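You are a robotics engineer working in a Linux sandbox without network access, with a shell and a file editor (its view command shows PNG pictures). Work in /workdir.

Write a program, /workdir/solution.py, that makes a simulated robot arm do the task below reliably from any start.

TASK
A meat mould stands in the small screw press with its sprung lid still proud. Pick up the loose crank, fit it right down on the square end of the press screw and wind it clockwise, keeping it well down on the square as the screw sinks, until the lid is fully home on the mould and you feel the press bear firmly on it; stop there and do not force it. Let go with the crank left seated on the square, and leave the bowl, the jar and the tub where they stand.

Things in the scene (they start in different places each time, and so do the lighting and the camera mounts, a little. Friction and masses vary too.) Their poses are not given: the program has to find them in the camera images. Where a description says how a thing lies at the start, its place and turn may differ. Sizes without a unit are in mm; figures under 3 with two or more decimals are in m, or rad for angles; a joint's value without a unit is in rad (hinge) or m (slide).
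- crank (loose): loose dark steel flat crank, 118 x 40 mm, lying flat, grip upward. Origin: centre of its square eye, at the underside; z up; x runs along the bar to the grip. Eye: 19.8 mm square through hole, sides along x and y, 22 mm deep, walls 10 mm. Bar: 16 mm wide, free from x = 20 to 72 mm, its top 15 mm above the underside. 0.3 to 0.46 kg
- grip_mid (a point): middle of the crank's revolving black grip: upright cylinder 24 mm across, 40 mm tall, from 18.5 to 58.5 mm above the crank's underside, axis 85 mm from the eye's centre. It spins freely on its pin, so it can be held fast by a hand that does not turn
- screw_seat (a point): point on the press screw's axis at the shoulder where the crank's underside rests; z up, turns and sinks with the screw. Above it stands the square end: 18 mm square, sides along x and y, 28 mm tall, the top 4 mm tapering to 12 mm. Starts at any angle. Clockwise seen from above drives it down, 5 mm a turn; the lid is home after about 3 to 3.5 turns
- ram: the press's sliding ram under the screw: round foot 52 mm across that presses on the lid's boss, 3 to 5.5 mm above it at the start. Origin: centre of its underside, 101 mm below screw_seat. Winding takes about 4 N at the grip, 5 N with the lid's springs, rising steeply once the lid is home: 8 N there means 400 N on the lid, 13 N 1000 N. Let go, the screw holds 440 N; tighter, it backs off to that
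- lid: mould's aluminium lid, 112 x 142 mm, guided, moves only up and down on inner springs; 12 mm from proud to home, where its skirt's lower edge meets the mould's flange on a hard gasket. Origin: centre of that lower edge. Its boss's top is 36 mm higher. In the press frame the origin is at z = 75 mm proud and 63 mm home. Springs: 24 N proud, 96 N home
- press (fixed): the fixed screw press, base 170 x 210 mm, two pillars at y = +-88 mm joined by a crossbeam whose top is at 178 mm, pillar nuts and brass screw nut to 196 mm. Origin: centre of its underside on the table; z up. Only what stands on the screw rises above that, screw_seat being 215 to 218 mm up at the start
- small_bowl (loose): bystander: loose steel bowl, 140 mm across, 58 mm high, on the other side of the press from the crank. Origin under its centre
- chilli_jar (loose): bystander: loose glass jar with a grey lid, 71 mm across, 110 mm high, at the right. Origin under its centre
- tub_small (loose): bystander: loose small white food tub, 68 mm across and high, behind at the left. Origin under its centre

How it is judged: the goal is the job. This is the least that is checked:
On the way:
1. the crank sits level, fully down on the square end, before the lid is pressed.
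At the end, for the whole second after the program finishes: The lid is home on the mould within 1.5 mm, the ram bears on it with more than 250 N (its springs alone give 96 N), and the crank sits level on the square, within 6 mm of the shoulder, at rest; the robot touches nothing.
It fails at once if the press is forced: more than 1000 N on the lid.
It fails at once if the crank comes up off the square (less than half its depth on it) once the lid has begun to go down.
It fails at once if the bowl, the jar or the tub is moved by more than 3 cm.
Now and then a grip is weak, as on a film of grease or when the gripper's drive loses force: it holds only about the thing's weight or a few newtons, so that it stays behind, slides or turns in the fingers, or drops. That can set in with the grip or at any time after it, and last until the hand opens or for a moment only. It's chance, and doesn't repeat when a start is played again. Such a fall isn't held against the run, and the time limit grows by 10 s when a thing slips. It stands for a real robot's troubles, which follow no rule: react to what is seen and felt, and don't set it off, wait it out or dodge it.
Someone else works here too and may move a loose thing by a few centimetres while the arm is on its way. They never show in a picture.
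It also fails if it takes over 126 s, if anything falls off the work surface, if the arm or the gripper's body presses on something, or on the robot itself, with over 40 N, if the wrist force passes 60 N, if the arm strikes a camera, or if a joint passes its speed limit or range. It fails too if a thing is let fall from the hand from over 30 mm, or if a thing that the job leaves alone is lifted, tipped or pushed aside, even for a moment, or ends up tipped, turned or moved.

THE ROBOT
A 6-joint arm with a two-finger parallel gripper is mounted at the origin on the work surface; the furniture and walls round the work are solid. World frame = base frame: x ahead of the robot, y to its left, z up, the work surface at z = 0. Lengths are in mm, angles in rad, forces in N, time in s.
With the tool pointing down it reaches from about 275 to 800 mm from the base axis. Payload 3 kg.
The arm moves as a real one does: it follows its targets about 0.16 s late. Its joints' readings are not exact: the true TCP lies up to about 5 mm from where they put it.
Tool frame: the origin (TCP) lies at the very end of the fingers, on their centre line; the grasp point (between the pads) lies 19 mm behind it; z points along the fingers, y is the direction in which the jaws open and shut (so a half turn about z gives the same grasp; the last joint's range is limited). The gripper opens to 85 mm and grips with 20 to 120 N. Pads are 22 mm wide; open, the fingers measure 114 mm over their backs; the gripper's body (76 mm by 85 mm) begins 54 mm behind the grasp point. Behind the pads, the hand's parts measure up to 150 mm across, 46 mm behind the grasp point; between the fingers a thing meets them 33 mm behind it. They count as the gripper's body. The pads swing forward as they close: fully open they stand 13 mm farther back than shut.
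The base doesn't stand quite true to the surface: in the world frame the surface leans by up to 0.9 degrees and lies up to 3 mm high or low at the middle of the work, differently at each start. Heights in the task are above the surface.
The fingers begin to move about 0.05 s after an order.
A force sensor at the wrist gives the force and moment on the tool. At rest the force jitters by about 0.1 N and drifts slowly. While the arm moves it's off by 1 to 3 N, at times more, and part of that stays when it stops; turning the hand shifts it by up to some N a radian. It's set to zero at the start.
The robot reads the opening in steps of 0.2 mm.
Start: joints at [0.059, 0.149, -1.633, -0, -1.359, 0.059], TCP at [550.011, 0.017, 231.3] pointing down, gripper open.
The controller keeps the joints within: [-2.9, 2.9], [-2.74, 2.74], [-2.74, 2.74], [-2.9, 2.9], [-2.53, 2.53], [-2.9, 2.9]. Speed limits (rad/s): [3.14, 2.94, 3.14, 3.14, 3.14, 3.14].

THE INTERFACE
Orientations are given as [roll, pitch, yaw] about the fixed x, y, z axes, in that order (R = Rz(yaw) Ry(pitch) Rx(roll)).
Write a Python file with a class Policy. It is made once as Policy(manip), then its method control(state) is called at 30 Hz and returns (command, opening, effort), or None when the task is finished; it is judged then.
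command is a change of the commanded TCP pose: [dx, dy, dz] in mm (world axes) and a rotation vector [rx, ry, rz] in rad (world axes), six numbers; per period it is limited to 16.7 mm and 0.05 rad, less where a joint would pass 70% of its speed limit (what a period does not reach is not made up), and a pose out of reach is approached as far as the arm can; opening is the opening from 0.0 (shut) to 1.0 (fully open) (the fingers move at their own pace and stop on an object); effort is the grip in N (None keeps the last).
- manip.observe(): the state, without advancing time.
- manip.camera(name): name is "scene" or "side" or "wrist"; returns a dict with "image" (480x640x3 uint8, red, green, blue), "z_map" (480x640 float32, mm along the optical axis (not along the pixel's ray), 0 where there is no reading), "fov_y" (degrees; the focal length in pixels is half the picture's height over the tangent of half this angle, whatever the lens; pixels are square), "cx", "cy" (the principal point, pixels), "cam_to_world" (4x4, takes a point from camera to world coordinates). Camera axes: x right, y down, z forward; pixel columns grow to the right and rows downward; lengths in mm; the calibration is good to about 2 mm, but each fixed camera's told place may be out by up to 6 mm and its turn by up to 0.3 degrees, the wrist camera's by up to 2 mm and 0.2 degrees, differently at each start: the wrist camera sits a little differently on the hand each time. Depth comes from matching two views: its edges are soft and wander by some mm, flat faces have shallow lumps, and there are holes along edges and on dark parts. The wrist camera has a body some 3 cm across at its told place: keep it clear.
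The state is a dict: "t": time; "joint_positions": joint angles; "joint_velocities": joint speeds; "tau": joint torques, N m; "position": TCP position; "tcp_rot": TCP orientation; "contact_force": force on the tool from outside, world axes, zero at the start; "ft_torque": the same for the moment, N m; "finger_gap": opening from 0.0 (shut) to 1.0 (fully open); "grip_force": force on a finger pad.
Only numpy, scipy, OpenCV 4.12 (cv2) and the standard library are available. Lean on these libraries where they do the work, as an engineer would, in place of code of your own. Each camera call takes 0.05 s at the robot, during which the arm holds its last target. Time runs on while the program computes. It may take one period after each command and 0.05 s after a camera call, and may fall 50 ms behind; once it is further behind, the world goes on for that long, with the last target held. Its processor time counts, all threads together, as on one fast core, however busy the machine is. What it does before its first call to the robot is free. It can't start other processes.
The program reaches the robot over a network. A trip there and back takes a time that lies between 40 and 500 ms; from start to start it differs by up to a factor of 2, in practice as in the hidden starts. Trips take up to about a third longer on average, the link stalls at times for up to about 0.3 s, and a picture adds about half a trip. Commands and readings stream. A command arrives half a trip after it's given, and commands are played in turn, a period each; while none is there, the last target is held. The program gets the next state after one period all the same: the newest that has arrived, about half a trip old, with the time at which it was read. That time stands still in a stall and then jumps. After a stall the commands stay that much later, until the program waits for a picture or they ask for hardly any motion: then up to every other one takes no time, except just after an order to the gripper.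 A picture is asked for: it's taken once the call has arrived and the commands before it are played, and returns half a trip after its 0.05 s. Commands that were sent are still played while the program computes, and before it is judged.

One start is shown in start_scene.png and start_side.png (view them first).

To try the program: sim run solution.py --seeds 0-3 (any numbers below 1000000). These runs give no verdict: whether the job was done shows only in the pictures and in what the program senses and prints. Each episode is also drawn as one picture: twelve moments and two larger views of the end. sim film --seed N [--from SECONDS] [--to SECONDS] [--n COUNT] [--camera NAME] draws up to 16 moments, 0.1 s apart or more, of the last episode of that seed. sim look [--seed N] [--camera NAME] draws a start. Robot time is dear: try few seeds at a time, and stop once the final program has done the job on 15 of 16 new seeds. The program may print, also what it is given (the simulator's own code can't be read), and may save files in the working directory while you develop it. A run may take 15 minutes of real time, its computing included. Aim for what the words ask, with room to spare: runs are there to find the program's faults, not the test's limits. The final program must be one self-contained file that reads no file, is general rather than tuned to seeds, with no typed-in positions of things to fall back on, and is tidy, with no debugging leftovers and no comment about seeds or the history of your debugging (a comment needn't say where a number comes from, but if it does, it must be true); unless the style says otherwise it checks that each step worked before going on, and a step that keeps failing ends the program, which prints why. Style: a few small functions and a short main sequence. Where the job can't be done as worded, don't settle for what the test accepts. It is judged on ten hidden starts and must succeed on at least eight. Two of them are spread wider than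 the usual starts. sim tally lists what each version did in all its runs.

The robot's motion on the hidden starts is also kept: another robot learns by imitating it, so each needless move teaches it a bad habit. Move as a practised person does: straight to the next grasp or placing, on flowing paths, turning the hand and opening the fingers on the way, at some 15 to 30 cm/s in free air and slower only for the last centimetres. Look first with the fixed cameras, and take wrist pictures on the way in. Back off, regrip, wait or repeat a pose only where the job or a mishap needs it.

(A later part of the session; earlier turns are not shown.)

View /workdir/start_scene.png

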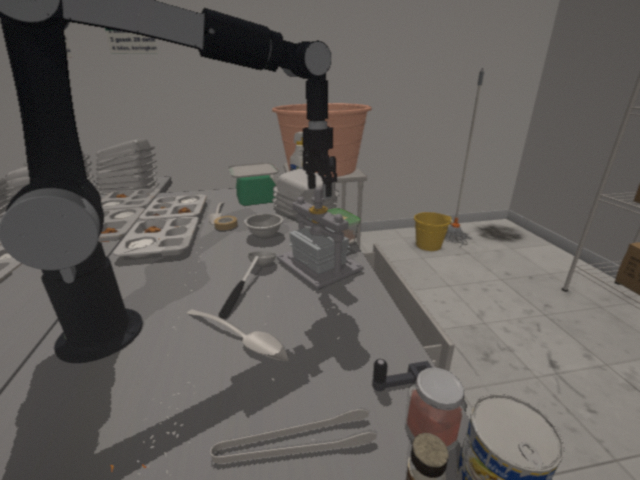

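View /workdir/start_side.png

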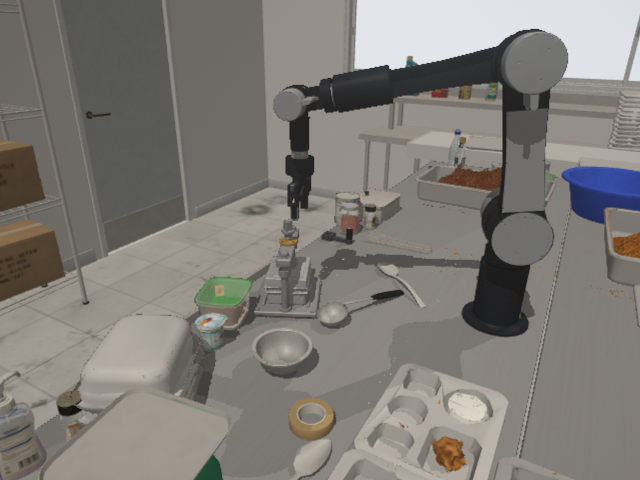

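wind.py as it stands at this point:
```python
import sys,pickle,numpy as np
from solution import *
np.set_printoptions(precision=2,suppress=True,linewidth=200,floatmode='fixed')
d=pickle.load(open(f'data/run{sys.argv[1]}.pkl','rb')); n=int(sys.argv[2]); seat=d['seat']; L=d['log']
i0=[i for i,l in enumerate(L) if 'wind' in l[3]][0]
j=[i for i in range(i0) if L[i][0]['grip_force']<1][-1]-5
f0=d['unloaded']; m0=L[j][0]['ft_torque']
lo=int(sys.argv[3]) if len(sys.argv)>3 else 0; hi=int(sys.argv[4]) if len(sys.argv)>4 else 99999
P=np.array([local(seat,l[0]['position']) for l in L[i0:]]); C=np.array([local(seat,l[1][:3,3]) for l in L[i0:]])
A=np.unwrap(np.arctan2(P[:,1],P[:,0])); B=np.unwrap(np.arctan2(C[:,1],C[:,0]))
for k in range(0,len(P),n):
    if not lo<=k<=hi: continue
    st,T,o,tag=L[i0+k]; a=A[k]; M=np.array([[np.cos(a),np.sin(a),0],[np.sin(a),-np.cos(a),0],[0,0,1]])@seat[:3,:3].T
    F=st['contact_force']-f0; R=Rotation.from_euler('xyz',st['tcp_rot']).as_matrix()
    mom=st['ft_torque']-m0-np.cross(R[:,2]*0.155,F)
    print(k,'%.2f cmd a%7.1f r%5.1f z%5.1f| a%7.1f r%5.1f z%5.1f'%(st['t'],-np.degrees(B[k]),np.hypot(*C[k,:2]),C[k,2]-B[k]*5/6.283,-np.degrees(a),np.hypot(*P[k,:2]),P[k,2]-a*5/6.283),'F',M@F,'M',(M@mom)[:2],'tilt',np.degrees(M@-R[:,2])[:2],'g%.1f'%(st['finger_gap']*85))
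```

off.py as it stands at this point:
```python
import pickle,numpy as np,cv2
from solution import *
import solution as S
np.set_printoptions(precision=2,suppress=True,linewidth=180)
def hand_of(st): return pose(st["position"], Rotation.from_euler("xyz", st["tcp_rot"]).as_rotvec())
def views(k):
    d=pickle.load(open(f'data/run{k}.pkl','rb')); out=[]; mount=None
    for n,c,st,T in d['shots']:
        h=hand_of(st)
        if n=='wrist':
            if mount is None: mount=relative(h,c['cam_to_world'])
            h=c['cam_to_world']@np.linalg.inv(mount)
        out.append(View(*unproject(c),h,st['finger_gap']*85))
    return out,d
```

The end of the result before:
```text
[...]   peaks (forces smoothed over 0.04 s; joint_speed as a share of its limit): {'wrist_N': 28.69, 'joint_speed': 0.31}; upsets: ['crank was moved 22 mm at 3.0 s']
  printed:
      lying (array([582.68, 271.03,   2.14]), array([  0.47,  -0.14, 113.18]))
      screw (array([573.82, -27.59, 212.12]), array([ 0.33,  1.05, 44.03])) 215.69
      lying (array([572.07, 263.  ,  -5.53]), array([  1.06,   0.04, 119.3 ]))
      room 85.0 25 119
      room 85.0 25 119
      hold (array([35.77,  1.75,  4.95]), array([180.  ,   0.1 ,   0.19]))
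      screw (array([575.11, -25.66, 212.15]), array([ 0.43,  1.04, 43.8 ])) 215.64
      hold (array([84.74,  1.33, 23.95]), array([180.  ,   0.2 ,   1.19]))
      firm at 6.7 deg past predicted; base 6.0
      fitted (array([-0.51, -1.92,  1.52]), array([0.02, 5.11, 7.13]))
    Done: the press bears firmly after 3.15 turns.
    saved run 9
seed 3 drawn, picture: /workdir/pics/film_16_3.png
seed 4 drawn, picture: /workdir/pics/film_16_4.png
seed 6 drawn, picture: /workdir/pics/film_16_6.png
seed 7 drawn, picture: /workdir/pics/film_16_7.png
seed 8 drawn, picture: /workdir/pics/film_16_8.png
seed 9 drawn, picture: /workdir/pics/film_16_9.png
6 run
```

```bash
cd /workdir; python3 wind.py 8 7 | cut -c1-125; cat > t7.py <<'E'
from off import *
for k in (3,4,5,6,7,8,9,10):
    V,d=views(k); W=[v for v,s in zip(V,d['shots']) if s[0]=='wrist']
    seat=find_screw(W[2],find_press(W[0])); T=find_table(W[2])
    p=local(seat,points_near(W[2],seat,75,-44,-33)); p=p[np.hypot(p[:,0],p[:,1])>30]
    c=np.linalg.lstsq(np.c_[p[:,:2],np.ones(len(p))],p[:,2],rcond=None)[0]
    h=find_hold(W[3],min(holds_at(GRIP_GRASP),key=lambda h:np.linalg.norm((W[3].hand@np.linalg.inv(h))[:2,3]-seat[:2,3])))
    r=relative(seat,W[3].hand@np.linalg.inv(h))
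    print(k,'h',round(seat_height(W[2],seat),2),'table',local(T,seat[:3,3])[2].round(2),'beam c',p[:,:2].mean(0),'crank at grip',r[:3,3],Rotation.from_matrix(r[:3,:3]).as_euler('xyz',degrees=True))
    F=[(round(float(np.linalg.norm(l[0]['contact_force'])),1),l[3]) for l in d['log']]
    print('    ',{t:max(f for f,u in F if u==t) for t in dict.fromkeys(u for f,u in F)})
V,d=views(10)
cv2.imwrite('pics/a.png',np.hstack([s[1]['image'][...,::-1] for s in d['shots'][1:4]]))
cr=find_lying_crank(V[3])
for v,c in ((V[1],find_lying_crank(V[1])),(V[3],cr)):
  o=things_round(c,v); hold=[h for h in holds_at(BAR_GRASP) if abs(heading(cr@h))<1.5][0]
  q=local(cr@hold,o); D=hand_distance(q,85); j=np.argsort(D)[:12]; print(np.c_[D[j],q[j]])
E
python3 t7.py
```

View /workdir/pics/a.png

```text
0 13.15 cmd a    0.2 r 85.0 z  0.0| a    0.0 r 85.5 z -2.7 F [-6.66  0.41 -3.76] M [0.01 0.05] tilt [ 5.27 -0.01] g22.9
7 13.38 cmd a    5.9 r 85.0 z -0.0| a    0.0 r 85.7 z -3.1 F [-8.22  1.35 -1.35] M [ 0.14 -0.26] tilt [4.67 0.08] g22.9
14 13.62 cmd a   19.8 r 84.9 z -0.1| a    0.3 r 85.4 z -0.4 F [-3.90  0.31 -3.49] M [0.02 0.02] tilt [1.95 0.35] g22.9
21 13.85 cmd a   39.8 r 84.9 z -0.1| a    3.0 r 85.1 z -0.2 F [-1.85 -0.46 -3.25] M [-0.02  0.03] tilt [1.56 0.03] g22.9
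28 14.08 cmd a   60.3 r 84.9 z -0.2| a   15.2 r 84.5 z -0.2 F [-1.31 -4.40 -1.40] M [0.29 0.12] tilt [ 1.45 -0.29] g22.9
35 14.32 cmd a   80.7 r 84.9 z -0.2| a   34.8 r 84.5 z -0.0 F [-0.81 -3.70 -1.88] M [0.40 0.04] tilt [ 1.20 -0.73] g22.9
42 14.55 cmd a  101.2 r 84.9 z -0.1| a   55.2 r 84.7 z  0.1 F [-1.18 -5.18 -1.92] M [ 0.15 -0.00] tilt [ 0.82 -1.08] g22.9
49 14.78 cmd a  121.6 r 85.0 z -0.1| a   75.6 r 84.8 z  0.4 F [-1.02 -3.94 -0.96] M [ 0.32 -0.04] tilt [ 0.35 -1.26] g22.9
56 15.02 cmd a  142.0 r 85.0 z -0.1| a   95.9 r 85.3 z  0.5 F [-5.73 -4.55 -1.81] M [ 0.15 -0.55] tilt [-0.13 -1.28] g22.9
63 15.22 cmd a  162.5 r 84.8 z -0.1| a  111.9 r 86.4 z  0.6 F [-21.40  -5.26  -4.84] M [-0.08 -0.70] tilt [-0.38 -0.98] g22.9
70 15.48 cmd a  182.9 r 84.7 z -0.1| a  133.9 r 86.0 z  1.0 F [-11.64  -3.02  -5.44] M [ 0.26 -0.29] tilt [-0.75 -0.69] g22.9
77 15.72 cmd a  203.4 r 84.8 z -0.1| a  150.0 r 85.3 z  0.9 F [ 3.86 -5.88 -0.22] M [-0.06  0.28] tilt [-1.00 -0.42] g22.9
84 15.95 cmd a  223.8 r 85.0 z  0.0| a  169.8 r 84.7 z  0.9 F [18.46 -5.43  5.63] M [0.02 0.06] tilt [-1.43  0.01] g22.9
91 16.18 cmd a  244.3 r 85.2 z  0.0| a  189.5 r 85.0 z  1.1 F [ 7.40 -5.41  0.59] M [-0.06  0.16] tilt [-1.35  0.59] g22.9
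98 16.42 cmd a  264.7 r 85.3 z  0.0| a  211.6 r 84.1 z  0.9 F [23.68 -5.10  6.87] M [-0.03  0.65] tilt [-1.23  0.97] g22.9
105 16.65 cmd a  285.2 r 85.4 z  0.0| a  233.8 r 83.7 z  1.2 F [25.47 -4.00  4.37] M [0.12 0.75] tilt [-0.88  1.11] g22.9
112 16.88 cmd a  305.6 r 85.4 z -0.1| a  256.0 r 83.7 z  1.6 F [18.37 -4.23 -2.41] M [0.17 1.07] tilt [-0.46  1.06] g22.9
119 17.12 cmd a  326.1 r 85.1 z -0.3| a  275.8 r 85.1 z  1.0 F [-5.80 -4.51 -2.78] M [ 0.15 -0.12] tilt [0.02 1.29] g22.9
126 17.35 cmd a  346.5 r 84.7 z -0.4| a  295.9 r 84.9 z  0.8 F [-5.63 -3.70 -2.81] M [ 0.30 -0.03] tilt [0.45 1.25] g22.9
133 17.58 cmd a  367.0 r 84.4 z -0.5| a  316.0 r 84.7 z  0.7 F [-4.84 -4.20 -3.14] M [0.25 0.13] tilt [0.79 1.05] g22.9
140 17.82 cmd a  387.4 r 84.2 z -0.6| a  337.7 r 84.5 z  0.3 F [-1.90 -3.78 -3.57] M [ 0.35 -0.04] tilt [1.23 0.60] g22.9
147 18.05 cmd a  407.9 r 84.2 z -0.6| a  359.0 r 84.7 z -0.0 F [-4.54 -3.85 -2.07] M [ 0.38 -0.33] tilt [1.41 0.07] g22.9
154 18.28 cmd a  428.3 r 84.2 z -0.5| a  379.2 r 84.9 z -1.4 F [-3.96 -3.39  4.50] M [ 0.48 -0.19] tilt [ 1.78 -0.62] g22.9
161 18.52 cmd a  448.7 r 84.3 z -0.4| a  399.1 r 85.0 z -1.3 F [-2.24 -4.56  4.97] M [ 0.34 -0.51] tilt [ 1.43 -1.09] g22.9
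168 18.75 cmd a  469.2 r 84.6 z -0.3| a  419.2 r 85.1 z -0.9 F [-1.77 -4.27  3.62] M [ 0.37 -0.67] tilt [ 0.91 -1.47] g22.9
175 18.98 cmd a  489.6 r 84.9 z -0.1| a  439.1 r 85.2 z -0.4 F [-2.14 -4.50  3.03] M [ 0.29 -0.44] tilt [ 0.30 -1.62] g22.9
182 19.22 cmd a  510.1 r 85.2 z -0.1| a  459.0 r 86.0 z -0.1 F [-17.00  -6.02  -1.24] M [-0.03 -1.14] tilt [-0.27 -1.57] g22.
189 19.45 cmd a  530.5 r 85.4 z -0.1| a  477.6 r 86.2 z  0.4 F [-16.92  -3.89  -3.28] M [ 0.24 -1.02] tilt [-0.67 -1.17] g22.
196 19.68 cmd a  551.0 r 85.6 z -0.1| a  497.0 r 85.7 z  0.9 F [-5.34 -4.92 -1.96] M [ 0.12 -0.29] tilt [-1.12 -0.85] g22.9
203 19.92 cmd a  571.4 r 85.9 z -0.1| a  516.5 r 85.0 z  0.8 F [13.47 -4.00  5.03] M [0.27 0.15] tilt [-1.58 -0.39] g22.9
210 20.15 cmd a  591.9 r 86.2 z -0.1| a  536.8 r 84.8 z  0.8 F [18.72 -2.62  8.90] M [0.36 0.14] tilt [-1.94  0.33] g22.9
217 20.38 cmd a  612.3 r 86.2 z -0.1| a  556.8 r 84.2 z  0.7 F [28.08 -4.35  9.61] M [0.00 0.51] tilt [-1.73  1.09] g22.9
224 20.62 cmd a  632.8 r 86.2 z -0.1| a  579.4 r 83.7 z  0.8 F [32.66 -6.64  9.86] M [-0.38  1.02] tilt [-1.42  1.48] g22.9
231 20.85 cmd a  653.2 r 86.0 z -0.2| a  602.4 r 83.5 z  1.2 F [33.60 -4.55  6.56] M [0.01 1.10] tilt [-0.84  1.55] g22.9
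238 21.08 cmd a  673.7 r 85.5 z -0.4| a  625.0 r 84.7 z  1.0 F [ 2.76 -4.49 -2.51] M [0.21 0.26] tilt [-0.22  1.37] g22.9
245 21.32 cmd a  694.1 r 84.7 z -0.5| a  645.3 r 84.7 z  0.6 F [ 0.31 -5.09 -1.62] M [0.14 0.21] tilt [0.38 1.42] g22.9
252 21.55 cmd a  714.6 r 84.1 z -0.7| a  665.9 r 84.6 z  0.3 F [-0.53 -5.31 -1.81] M [0.16 0.16] tilt [0.85 1.20] g22.9
259 21.78 cmd a  735.0 r 83.5 z -0.7| a  686.5 r 84.6 z -0.2 F [-0.87 -3.50 -0.24] M [0.47 0.09] tilt [1.22 0.82] g22.9
266 22.02 cmd a  755.5 r 83.3 z -0.7| a  706.9 r 84.5 z -0.3 F [ 0.43 -5.32  2.31] M [0.24 0.11] tilt [1.36 0.34] g22.9
273 22.25 cmd a  775.9 r 83.2 z -0.6| a  726.8 r 84.9 z -0.7 F [-7.42 -4.61  2.04] M [ 0.35 -0.32] tilt [ 1.59 -0.15] g22.9
280 22.48 cmd a  796.3 r 83.5 z -0.4| a  747.1 r 84.9 z -1.5 F [ 0.01 -3.29  6.57] M [ 0.68 -0.45] tilt [ 1.60 -0.84] g22.9
287 22.72 cmd a  816.8 r 84.0 z -0.2| a  767.1 r 85.0 z -1.3 F [ 0.03 -4.89  5.15] M [ 0.44 -0.57] tilt [ 1.18 -1.30] g22.9
294 22.95 cmd a  837.2 r 84.7 z -0.1| a  787.0 r 85.1 z -0.8 F [-1.31 -4.32  4.93] M [ 0.49 -0.42] tilt [ 0.64 -1.58] g22.9
301 23.18 cmd a  857.7 r 85.5 z  0.1| a  806.9 r 85.2 z -0.4 F [-1.66 -5.12  4.14] M [ 0.32 -0.31] tilt [ 0.02 -1.68] g22.9
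308 23.42 cmd a  878.1 r 86.1 z  0.1| a  826.0 r 86.5 z -0.2 F [-25.19  -5.69  -2.89] M [ 0.07 -1.18] tilt [-0.46 -1.43] g22.
315 23.65 cmd a  898.6 r 86.7 z  0.1| a  845.0 r 86.1 z  0.5 F [-14.42  -5.67  -2.74] M [ 0.11 -0.98] tilt [-0.89 -1.07] g22.
322 23.88 cmd a  919.0 r 87.2 z  0.1| a  864.5 r 85.6 z  0.8 F [-0.37 -5.56  0.17] M [ 0.17 -0.25] tilt [-1.30 -0.66] g22.9
329 24.12 cmd a  939.5 r 87.6 z  0.1| a  884.4 r 85.1 z  0.7 F [14.29 -6.76  6.96] M [-0.03  0.14] tilt [-1.76 -0.11] g22.9
336 24.35 cmd a  959.9 r 87.7 z  0.1| a  904.5 r 85.5 z  0.8 F [ 0.27 -6.56  2.42] M [-0.10 -0.23] tilt [-1.78  0.65] g22.9
343 24.58 cmd a  980.4 r 87.6 z -0.0| a  925.3 r 84.5 z  0.6 F [26.11 -5.89  9.63] M [-0.10  0.32] tilt [-1.60  1.37] g22.9
350 24.82 cmd a 1000.8 r 87.2 z -0.1| a  948.4 r 83.9 z  0.9 F [31.52 -5.93  9.35] M [-0.12  0.64] tilt [-1.12  1.59] g22.9
357 25.05 cmd a 1021.3 r 86.6 z -0.2| a  971.9 r 83.7 z  1.2 F [27.98 -7.19  2.83] M [-0.19  1.04] tilt [-0.48  1.46] g22.9
364 25.28 cmd a 1041.7 r 85.5 z -0.4| a  992.7 r 84.8 z  0.5 F [-1.36 -5.81  1.79] M [ 0.05 -0.00] tilt [0.19 1.57] g22.9
371 25.52 cmd a 1062.2 r 84.4 z -0.6| a 1013.5 r 84.8 z  0.3 F [-1.11 -5.00  1.80] M [ 0.22 -0.14] tilt [0.72 1.41] g22.9
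378 25.75 cmd a 1082.6 r 83.4 z -0.7| a 1034.1 r 84.7 z -0.1 F [-2.99 -5.95  2.10] M [ 0.09 -0.05] tilt [1.12 1.09] g22.9
385 25.98 cmd a 1103.0 r 82.7 z -0.7| a 1054.4 r 84.7 z -0.3 F [-1.40 -5.92  1.97] M [ 0.17 -0.10] tilt [1.33 0.66] g22.9
392 26.22 cmd a 1119.0 r 82.5 z -0.7| a 1074.5 r 84.5 z -0.2 F [ 1.64 -4.93  1.15] M [0.43 0.11] tilt [1.37 0.19] g22.9
399 26.45 cmd a 1126.4 r 82.4 z -0.6| a 1094.4 r 84.8 z -1.5 F [ 0.51 -5.49  7.63] M [ 0.34 -0.21] tilt [ 1.67 -0.41] g22.9
406 26.68 cmd a 1129.8 r 82.4 z -0.6| a 1112.6 r 84.9 z -1.2 F [ 0.53 -5.10  6.36] M [ 0.46 -0.31] tilt [ 1.41 -0.90] g22.9
413 26.92 cmd a 1133.3 r 82.4 z -0.5| a 1123.1 r 84.9 z -1.0 F [ 0.39 -4.98  3.97] M [ 0.45 -0.38] tilt [ 1.20 -1.13] g22.9
420 27.15 cmd a 1136.8 r 82.4 z -0.5| a 1127.3 r 84.9 z -1.0 F [ 0.58 -4.85  4.28] M [ 0.49 -0.42] tilt [ 1.11 -1.20] g22.9
427 27.38 cmd a 1140.2 r 82.5 z -0.5| a 1130.6 r 84.9 z -0.9 F [ 0.49 -5.42  4.14] M [ 0.40 -0.39] tilt [ 1.03 -1.26] g22.9
434 27.62 cmd a 1143.7 r 82.5 z -0.4| a 1134.0 r 85.0 z -0.8 F [ 0.16 -5.54  3.87] M [ 0.38 -0.33] tilt [ 0.94 -1.32] g22.9
441 27.85 cmd a 1147.1 r 82.6 z -0.4| a 1137.4 r 85.0 z -0.8 F [ 0.54 -5.48  3.96] M [ 0.39 -0.39] tilt [ 0.85 -1.36] g22.9
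448 28.08 cmd a 1150.6 r 82.6 z -0.4| a 1140.7 r 85.0 z -0.7 F [ 0.07 -4.83  3.39] M [ 0.47 -0.29] tilt [ 0.76 -1.41] g22.9
455 28.32 cmd a 1154.1 r 82.7 z -0.3| a 1144.1 r 85.0 z -0.6 F [-0.06 -5.67  3.49] M [ 0.35 -0.27] tilt [ 0.67 -1.45] g22.9
462 28.55 cmd a 1157.5 r 82.8 z -0.3| a 1147.4 r 85.0 z -0.6 F [ 0.02 -4.75  3.15] M [ 0.49 -0.27] tilt [ 0.58 -1.49] g22.9
469 28.78 cmd a 1161.0 r 82.9 z -0.3| a 1150.8 r 85.1 z -0.5 F [ 0.55 -5.38  2.75] M [ 0.38 -0.34] tilt [ 0.48 -1.51] g22.9
476 29.02 cmd a 1164.4 r 83.0 z -0.3| a 1154.2 r 85.1 z -0.4 F [ 0.56 -5.30  2.73] M [ 0.39 -0.33] tilt [ 0.38 -1.54] g22.9
483 29.25 cmd a 1167.9 r 83.2 z -0.2| a 1157.5 r 85.1 z -0.3 F [ 0.71 -5.74  2.27] M [ 0.32 -0.33] tilt [ 0.28 -1.56] g22.9
490 29.48 cmd a 1171.3 r 83.3 z -0.2| a 1160.9 r 85.1 z -0.3 F [ 0.24 -5.92  2.94] M [ 0.29 -0.24] tilt [ 0.18 -1.57] g22.9
497 29.72 cmd a 1174.5 r 83.4 z -0.2| a 1164.3 r 85.2 z -0.2 F [ 0.71 -5.36  2.03] M [ 0.37 -0.30] tilt [ 0.08 -1.58] g22.9
504 29.95 cmd a 1178.0 r 83.6 z -0.1| a 1167.7 r 85.2 z -0.1 F [ 0.53 -5.51  2.33] M [ 0.34 -0.26] tilt [-0.03 -1.58] g22.9
511 30.18 cmd a 1181.4 r 83.7 z -0.1| a 1170.8 r 85.2 z -0.1 F [ 0.47 -5.57  1.64] M [ 0.33 -0.31] tilt [-0.12 -1.58] g22.9
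518 30.42 cmd a 1184.9 r 83.9 z -0.1| a 1174.1 r 85.4 z -0.1 F [-4.03 -5.37  0.99] M [ 0.35 -0.38] tilt [-0.20 -1.57] g22.9
525 30.65 cmd a 1188.0 r 84.0 z -0.1| a 1177.4 r 85.7 z -0.1 F [-12.89  -5.96  -0.44] M [ 0.23 -0.66] tilt [-0.27 -1.53] g22.
532 30.88 cmd a 1191.4 r 84.0 z -0.0| a 1180.4 r 86.2 z -0.1 F [-23.51  -5.69  -2.12] M [ 0.22 -1.15] tilt [-0.31 -1.45] g22.
539 31.12 cmd a 1194.7 r 84.0 z -0.1| a 1183.4 r 86.4 z -0.0 F [-25.18  -5.71  -2.77] M [ 0.19 -1.18] tilt [-0.34 -1.38] g22.
546 31.35 cmd a 1197.8 r 84.1 z -0.1| a 1186.3 r 86.3 z -0.0 F [-23.93  -5.53  -3.45] M [ 0.23 -1.09] tilt [-0.41 -1.33] g22.
553 31.58 cmd a 1201.0 r 84.1 z -0.1| a 1189.4 r 86.2 z  0.1 F [-22.18  -5.55  -4.10] M [ 0.22 -0.99] tilt [-0.48 -1.28] g22.
560 31.82 cmd a 1204.0 r 84.1 z -0.1| a 1192.3 r 86.2 z  0.2 F [-20.47  -5.87  -3.61] M [ 0.17 -0.89] tilt [-0.55 -1.23] g22.
567 32.05 cmd a 1206.6 r 84.2 z -0.1| a 1195.2 r 86.1 z  0.3 F [-18.33  -6.31  -3.66] M [ 0.27 -0.80] tilt [-0.61 -1.17] g22.
574 32.28 cmd a 1207.4 r 84.1 z -0.1| a 1197.9 r 86.0 z  0.4 F [-16.59  -7.62  -4.33] M [ 0.30 -0.65] tilt [-0.66 -1.11] g22.
581 32.52 cmd a 1207.7 r 84.1 z -0.1| a 1200.5 r 86.0 z  0.5 F [-14.64  -8.18  -4.31] M [ 0.43 -0.55] tilt [-0.71 -1.05] g22.
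588 32.75 cmd a 1207.9 r 84.0 z -0.1| a 1201.9 r 85.9 z  0.6 F [-13.40  -9.73  -3.76] M [ 0.31 -0.52] tilt [-0.74 -1.02] g22.
595 32.98 cmd a 1207.9 r 84.0 z  3.5| a 1202.3 r 85.9 z  0.6 F [-12.98  -9.65  -3.77] M [ 0.36 -0.47] tilt [-0.75 -1.02] g22.
602 33.22 cmd a 1208.1 r 83.9 z 35.4| a 1203.3 r 86.9 z -0.3 F [ 0.77 -0.04  0.99] M [-0.06 -0.06] tilt [-0.87 -1.14] g43.7
609 33.45 cmd a 1208.2 r 83.8 z 54.8| a 1206.6 r 85.8 z  1.3 F [ 0.01 -0.89  0.33] M [-0.19  0.04] tilt [-1.05 -1.21] g59.9
3 h 216.0 table 215.95 beam c [22.92 13.65] crank at grip [0.17 0.26 1.16] [   0.05    5.09 -179.08]
     {'pick_up/move': 3.5, 'pick_up/grasp/wait_until': 2.3, 'pick_up/grasp': 13.1, 'fit_on_square/move': 13.6, 'fit_on_square/slide_on/move': 4.6, 'fit_on_square/slide_on': 4.2, 'fit_on_square/open/wait_until': 3.7, 'take_grip/move': 6.4, 'take_grip/grasp/wait_until': 3.1, 'take_grip/grasp': 1.2, 'wind/wind': 34.1, 'let_go/open/wait_until': 11.4, 'let_go/move': 12.6, '': 0.9}
4 h 215.09 table 214.27 beam c [  4.31 -18.2 ] crank at grip [ 0.78 -1.23  1.08] [ -0.02   5.02 179.86]
     {'pick_up/move': 5.2, 'pick_up/grasp/wait_until': 2.6, 'pick_up/grasp': 22.1, 'fit_on_square/move': 19.0, 'fit_on_square/slide_on/move': 4.7, 'fit_on_square/slide_on': 5.7, 'fit_on_square/open/wait_until': 4.5, 'take_grip/move': 6.6, 'take_grip/grasp/wait_until': 2.1, 'take_grip/grasp': 2.2, 'wind/wind': 29.9, 'let_go/open/wait_until': 10.3, 'let_go/move': 10.3, '': 1.4}
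5 h 215.56 table 214.75 beam c [28.3  30.28] crank at grip [-0.82 -0.34  2.2 ] [ 0.02  4.23 -0.41]
     {'pick_up/move': 3.7, 'pick_up/grasp/wait_until': 3.3, 'pick_up/grasp': 13.4, 'fit_on_square/move': 14.4, 'fit_on_square/slide_on/move': 5.2, 'fit_on_square/slide_on': 5.6, 'fit_on_square/open/wait_until': 5.0, 'take_grip/move': 8.0, 'take_grip/grasp/wait_until': 2.3, 'take_grip/grasp': 4.0, 'wind/wind': 23.6, 'let_go/open/wait_until': 12.3, 'let_go/move': 12.2, '': 0.8}
6 h 216.22 table 216.4 beam c [ 10.66 -46.23] crank at grip [0.5  0.65 2.79] [ -0.13   4.25 -90.89]
     {'pick_up/move': 4.9, 'pick_up/grasp/wait_until': 2.8, 'pick_up/grasp': 20.8, 'fit_on_square/move': 17.6, 'fit_on_square/slide_on/move': 5.8, 'fit_on_square/slide_on': 5.3, 'fit_on_square/open/wait_until': 4.5, 'take_grip/move': 6.8, 'take_grip/grasp/wait_until': 2.5, 'take_grip/grasp': 3.7, 'wind/wind': 25.5, 'let_go/open/wait_until': 17.5, 'let_go/move': 17.9, '': 2.1}
7 h 215.32 table 215.43 beam c [ -5.67 -39.91] crank at grip [0.31 1.18 1.3 ] [ -0.11   4.46 -90.99]
     {'pick_up/move': 3.9, 'pick_up/grasp/wait_until': 1.5, 'pick_up/grasp': 13.6, 'fit_on_square/move': 15.1, 'fit_on_square/slide_on/move': 5.5, 'fit_on_square/slide_on': 6.6, 'fit_on_square/open/wait_until': 5.4, 'take_grip/move': 5.2, 'take_grip/grasp/wait_until': 4.9, 'take_grip/grasp': 3.6, 'wind/wind': 23.6, 'let_go/open/wait_until': 18.0, 'let_go/move': 18.1, '': 2.4}
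8 h 216.22 table 215.07 beam c [11.57 32.28] crank at grip [-0.28  0.57  2.49] [ 0.    3.75 -0.37]
     {'pick_up/move': 23.2, 'pick_up/grasp/wait_until': 22.7, 'pick_up/grasp': 20.9, 'fit_on_square/move': 27.2, 'fit_on_square/slide_on/move': 26.3, 'fit_on_square/slide_on': 26.6, 'fit_on_square/open/wait_until': 24.7, 'take_grip/move': 26.3, 'take_grip/grasp/wait_until': 22.9, 'take_grip/grasp': 24.1, 'wind/wind': 39.7, 'let_go/open/wait_until': 31.7, 'let_go/move': 31.4, '': 22.2}
9 h 215.64 table 215.74 beam c [11.66 27.68] crank at grip [-0.62 -1.2   1.13] [-0.06  4.87 88.77]
     {'pick_up/move': 4.6, 'pick_up/grasp/wait_until': 3.2, 'pick_up/grasp': 17.6, 'fit_on_square/move': 14.9, 'fit_on_square/slide_on/move': 7.1, 'fit_on_square/slide_on': 6.2, 'fit_on_square/open/wait_until': 5.5, 'take_grip/move': 4.6, 'take_grip/grasp/wait_until': 4.7, 'take_grip/grasp': 3.7, 'wind/wind': 32.5, 'let_go/open/wait_until': 14.0, 'let_go/move': 14.2, '': 2.5}
10 h 217.18 table 216.19 beam c [ 31.31 -37.57] crank at grip [-0.58  0.36  0.92] [-0.06  4.12 -0.01]
     {'pick_up/move': 4.5, 'pick_up/grasp/wait_until': 3.5, 'pick_up/grasp': 12.7, 'fit_on_square/move': 14.1, 'fit_on_square/slide_on/move': 6.6, 'fit_on_square/slide_on': 5.0, 'fit_on_square/open/wait_until': 4.6, 'take_grip/move': 8.4, 'take_grip/grasp/wait_until': 2.2, 'take_grip/grasp': 3.1, 'wind/wind': 30.7, 'let_go/open/wait_until': 9.5, 'let_go/move': 9.5, '': 1.8}
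[[  3.94  23.94  83.58 -66.05]
 [  5.67  25.67  85.41 -68.39]
 [  6.54  20.55  86.54 -66.14]
 [  6.83  26.83  81.52 -68.16]
 [  6.84  25.06  86.84 -70.25]
 [  6.93  20.74  86.93 -63.07]
 [  7.12  23.71  87.12 -58.07]
 [  7.17  27.17  81.24 -65.55]
 [  7.92  27.92  86.17 -68.64]
 [  8.33  28.33  77.35 -65.35]
 [  8.41  28.41  78.27 -61.94]
 [  8.41  28.41  80.86 -54.59]]
[[ -0.43  19.57  76.52 -64.67]
 [ -0.31  18.41  79.69 -62.83]
 [  0.    20.    76.97 -64.68]
 [  0.52  20.52  77.63 -65.26]
 [  0.89  20.89  79.32 -65.61]
 [  1.62  21.62  80.1  -64.81]
 [  1.64  21.64  76.51 -65.62]
 [  1.97  21.97  74.89 -63.9 ]
 [  2.23  21.01  82.23 -65.29]
 [  2.31  19.58  82.31 -65.28]
 [  2.4   22.4   81.51 -64.7 ]
 [  2.57  22.57  77.26 -65.95]]
```

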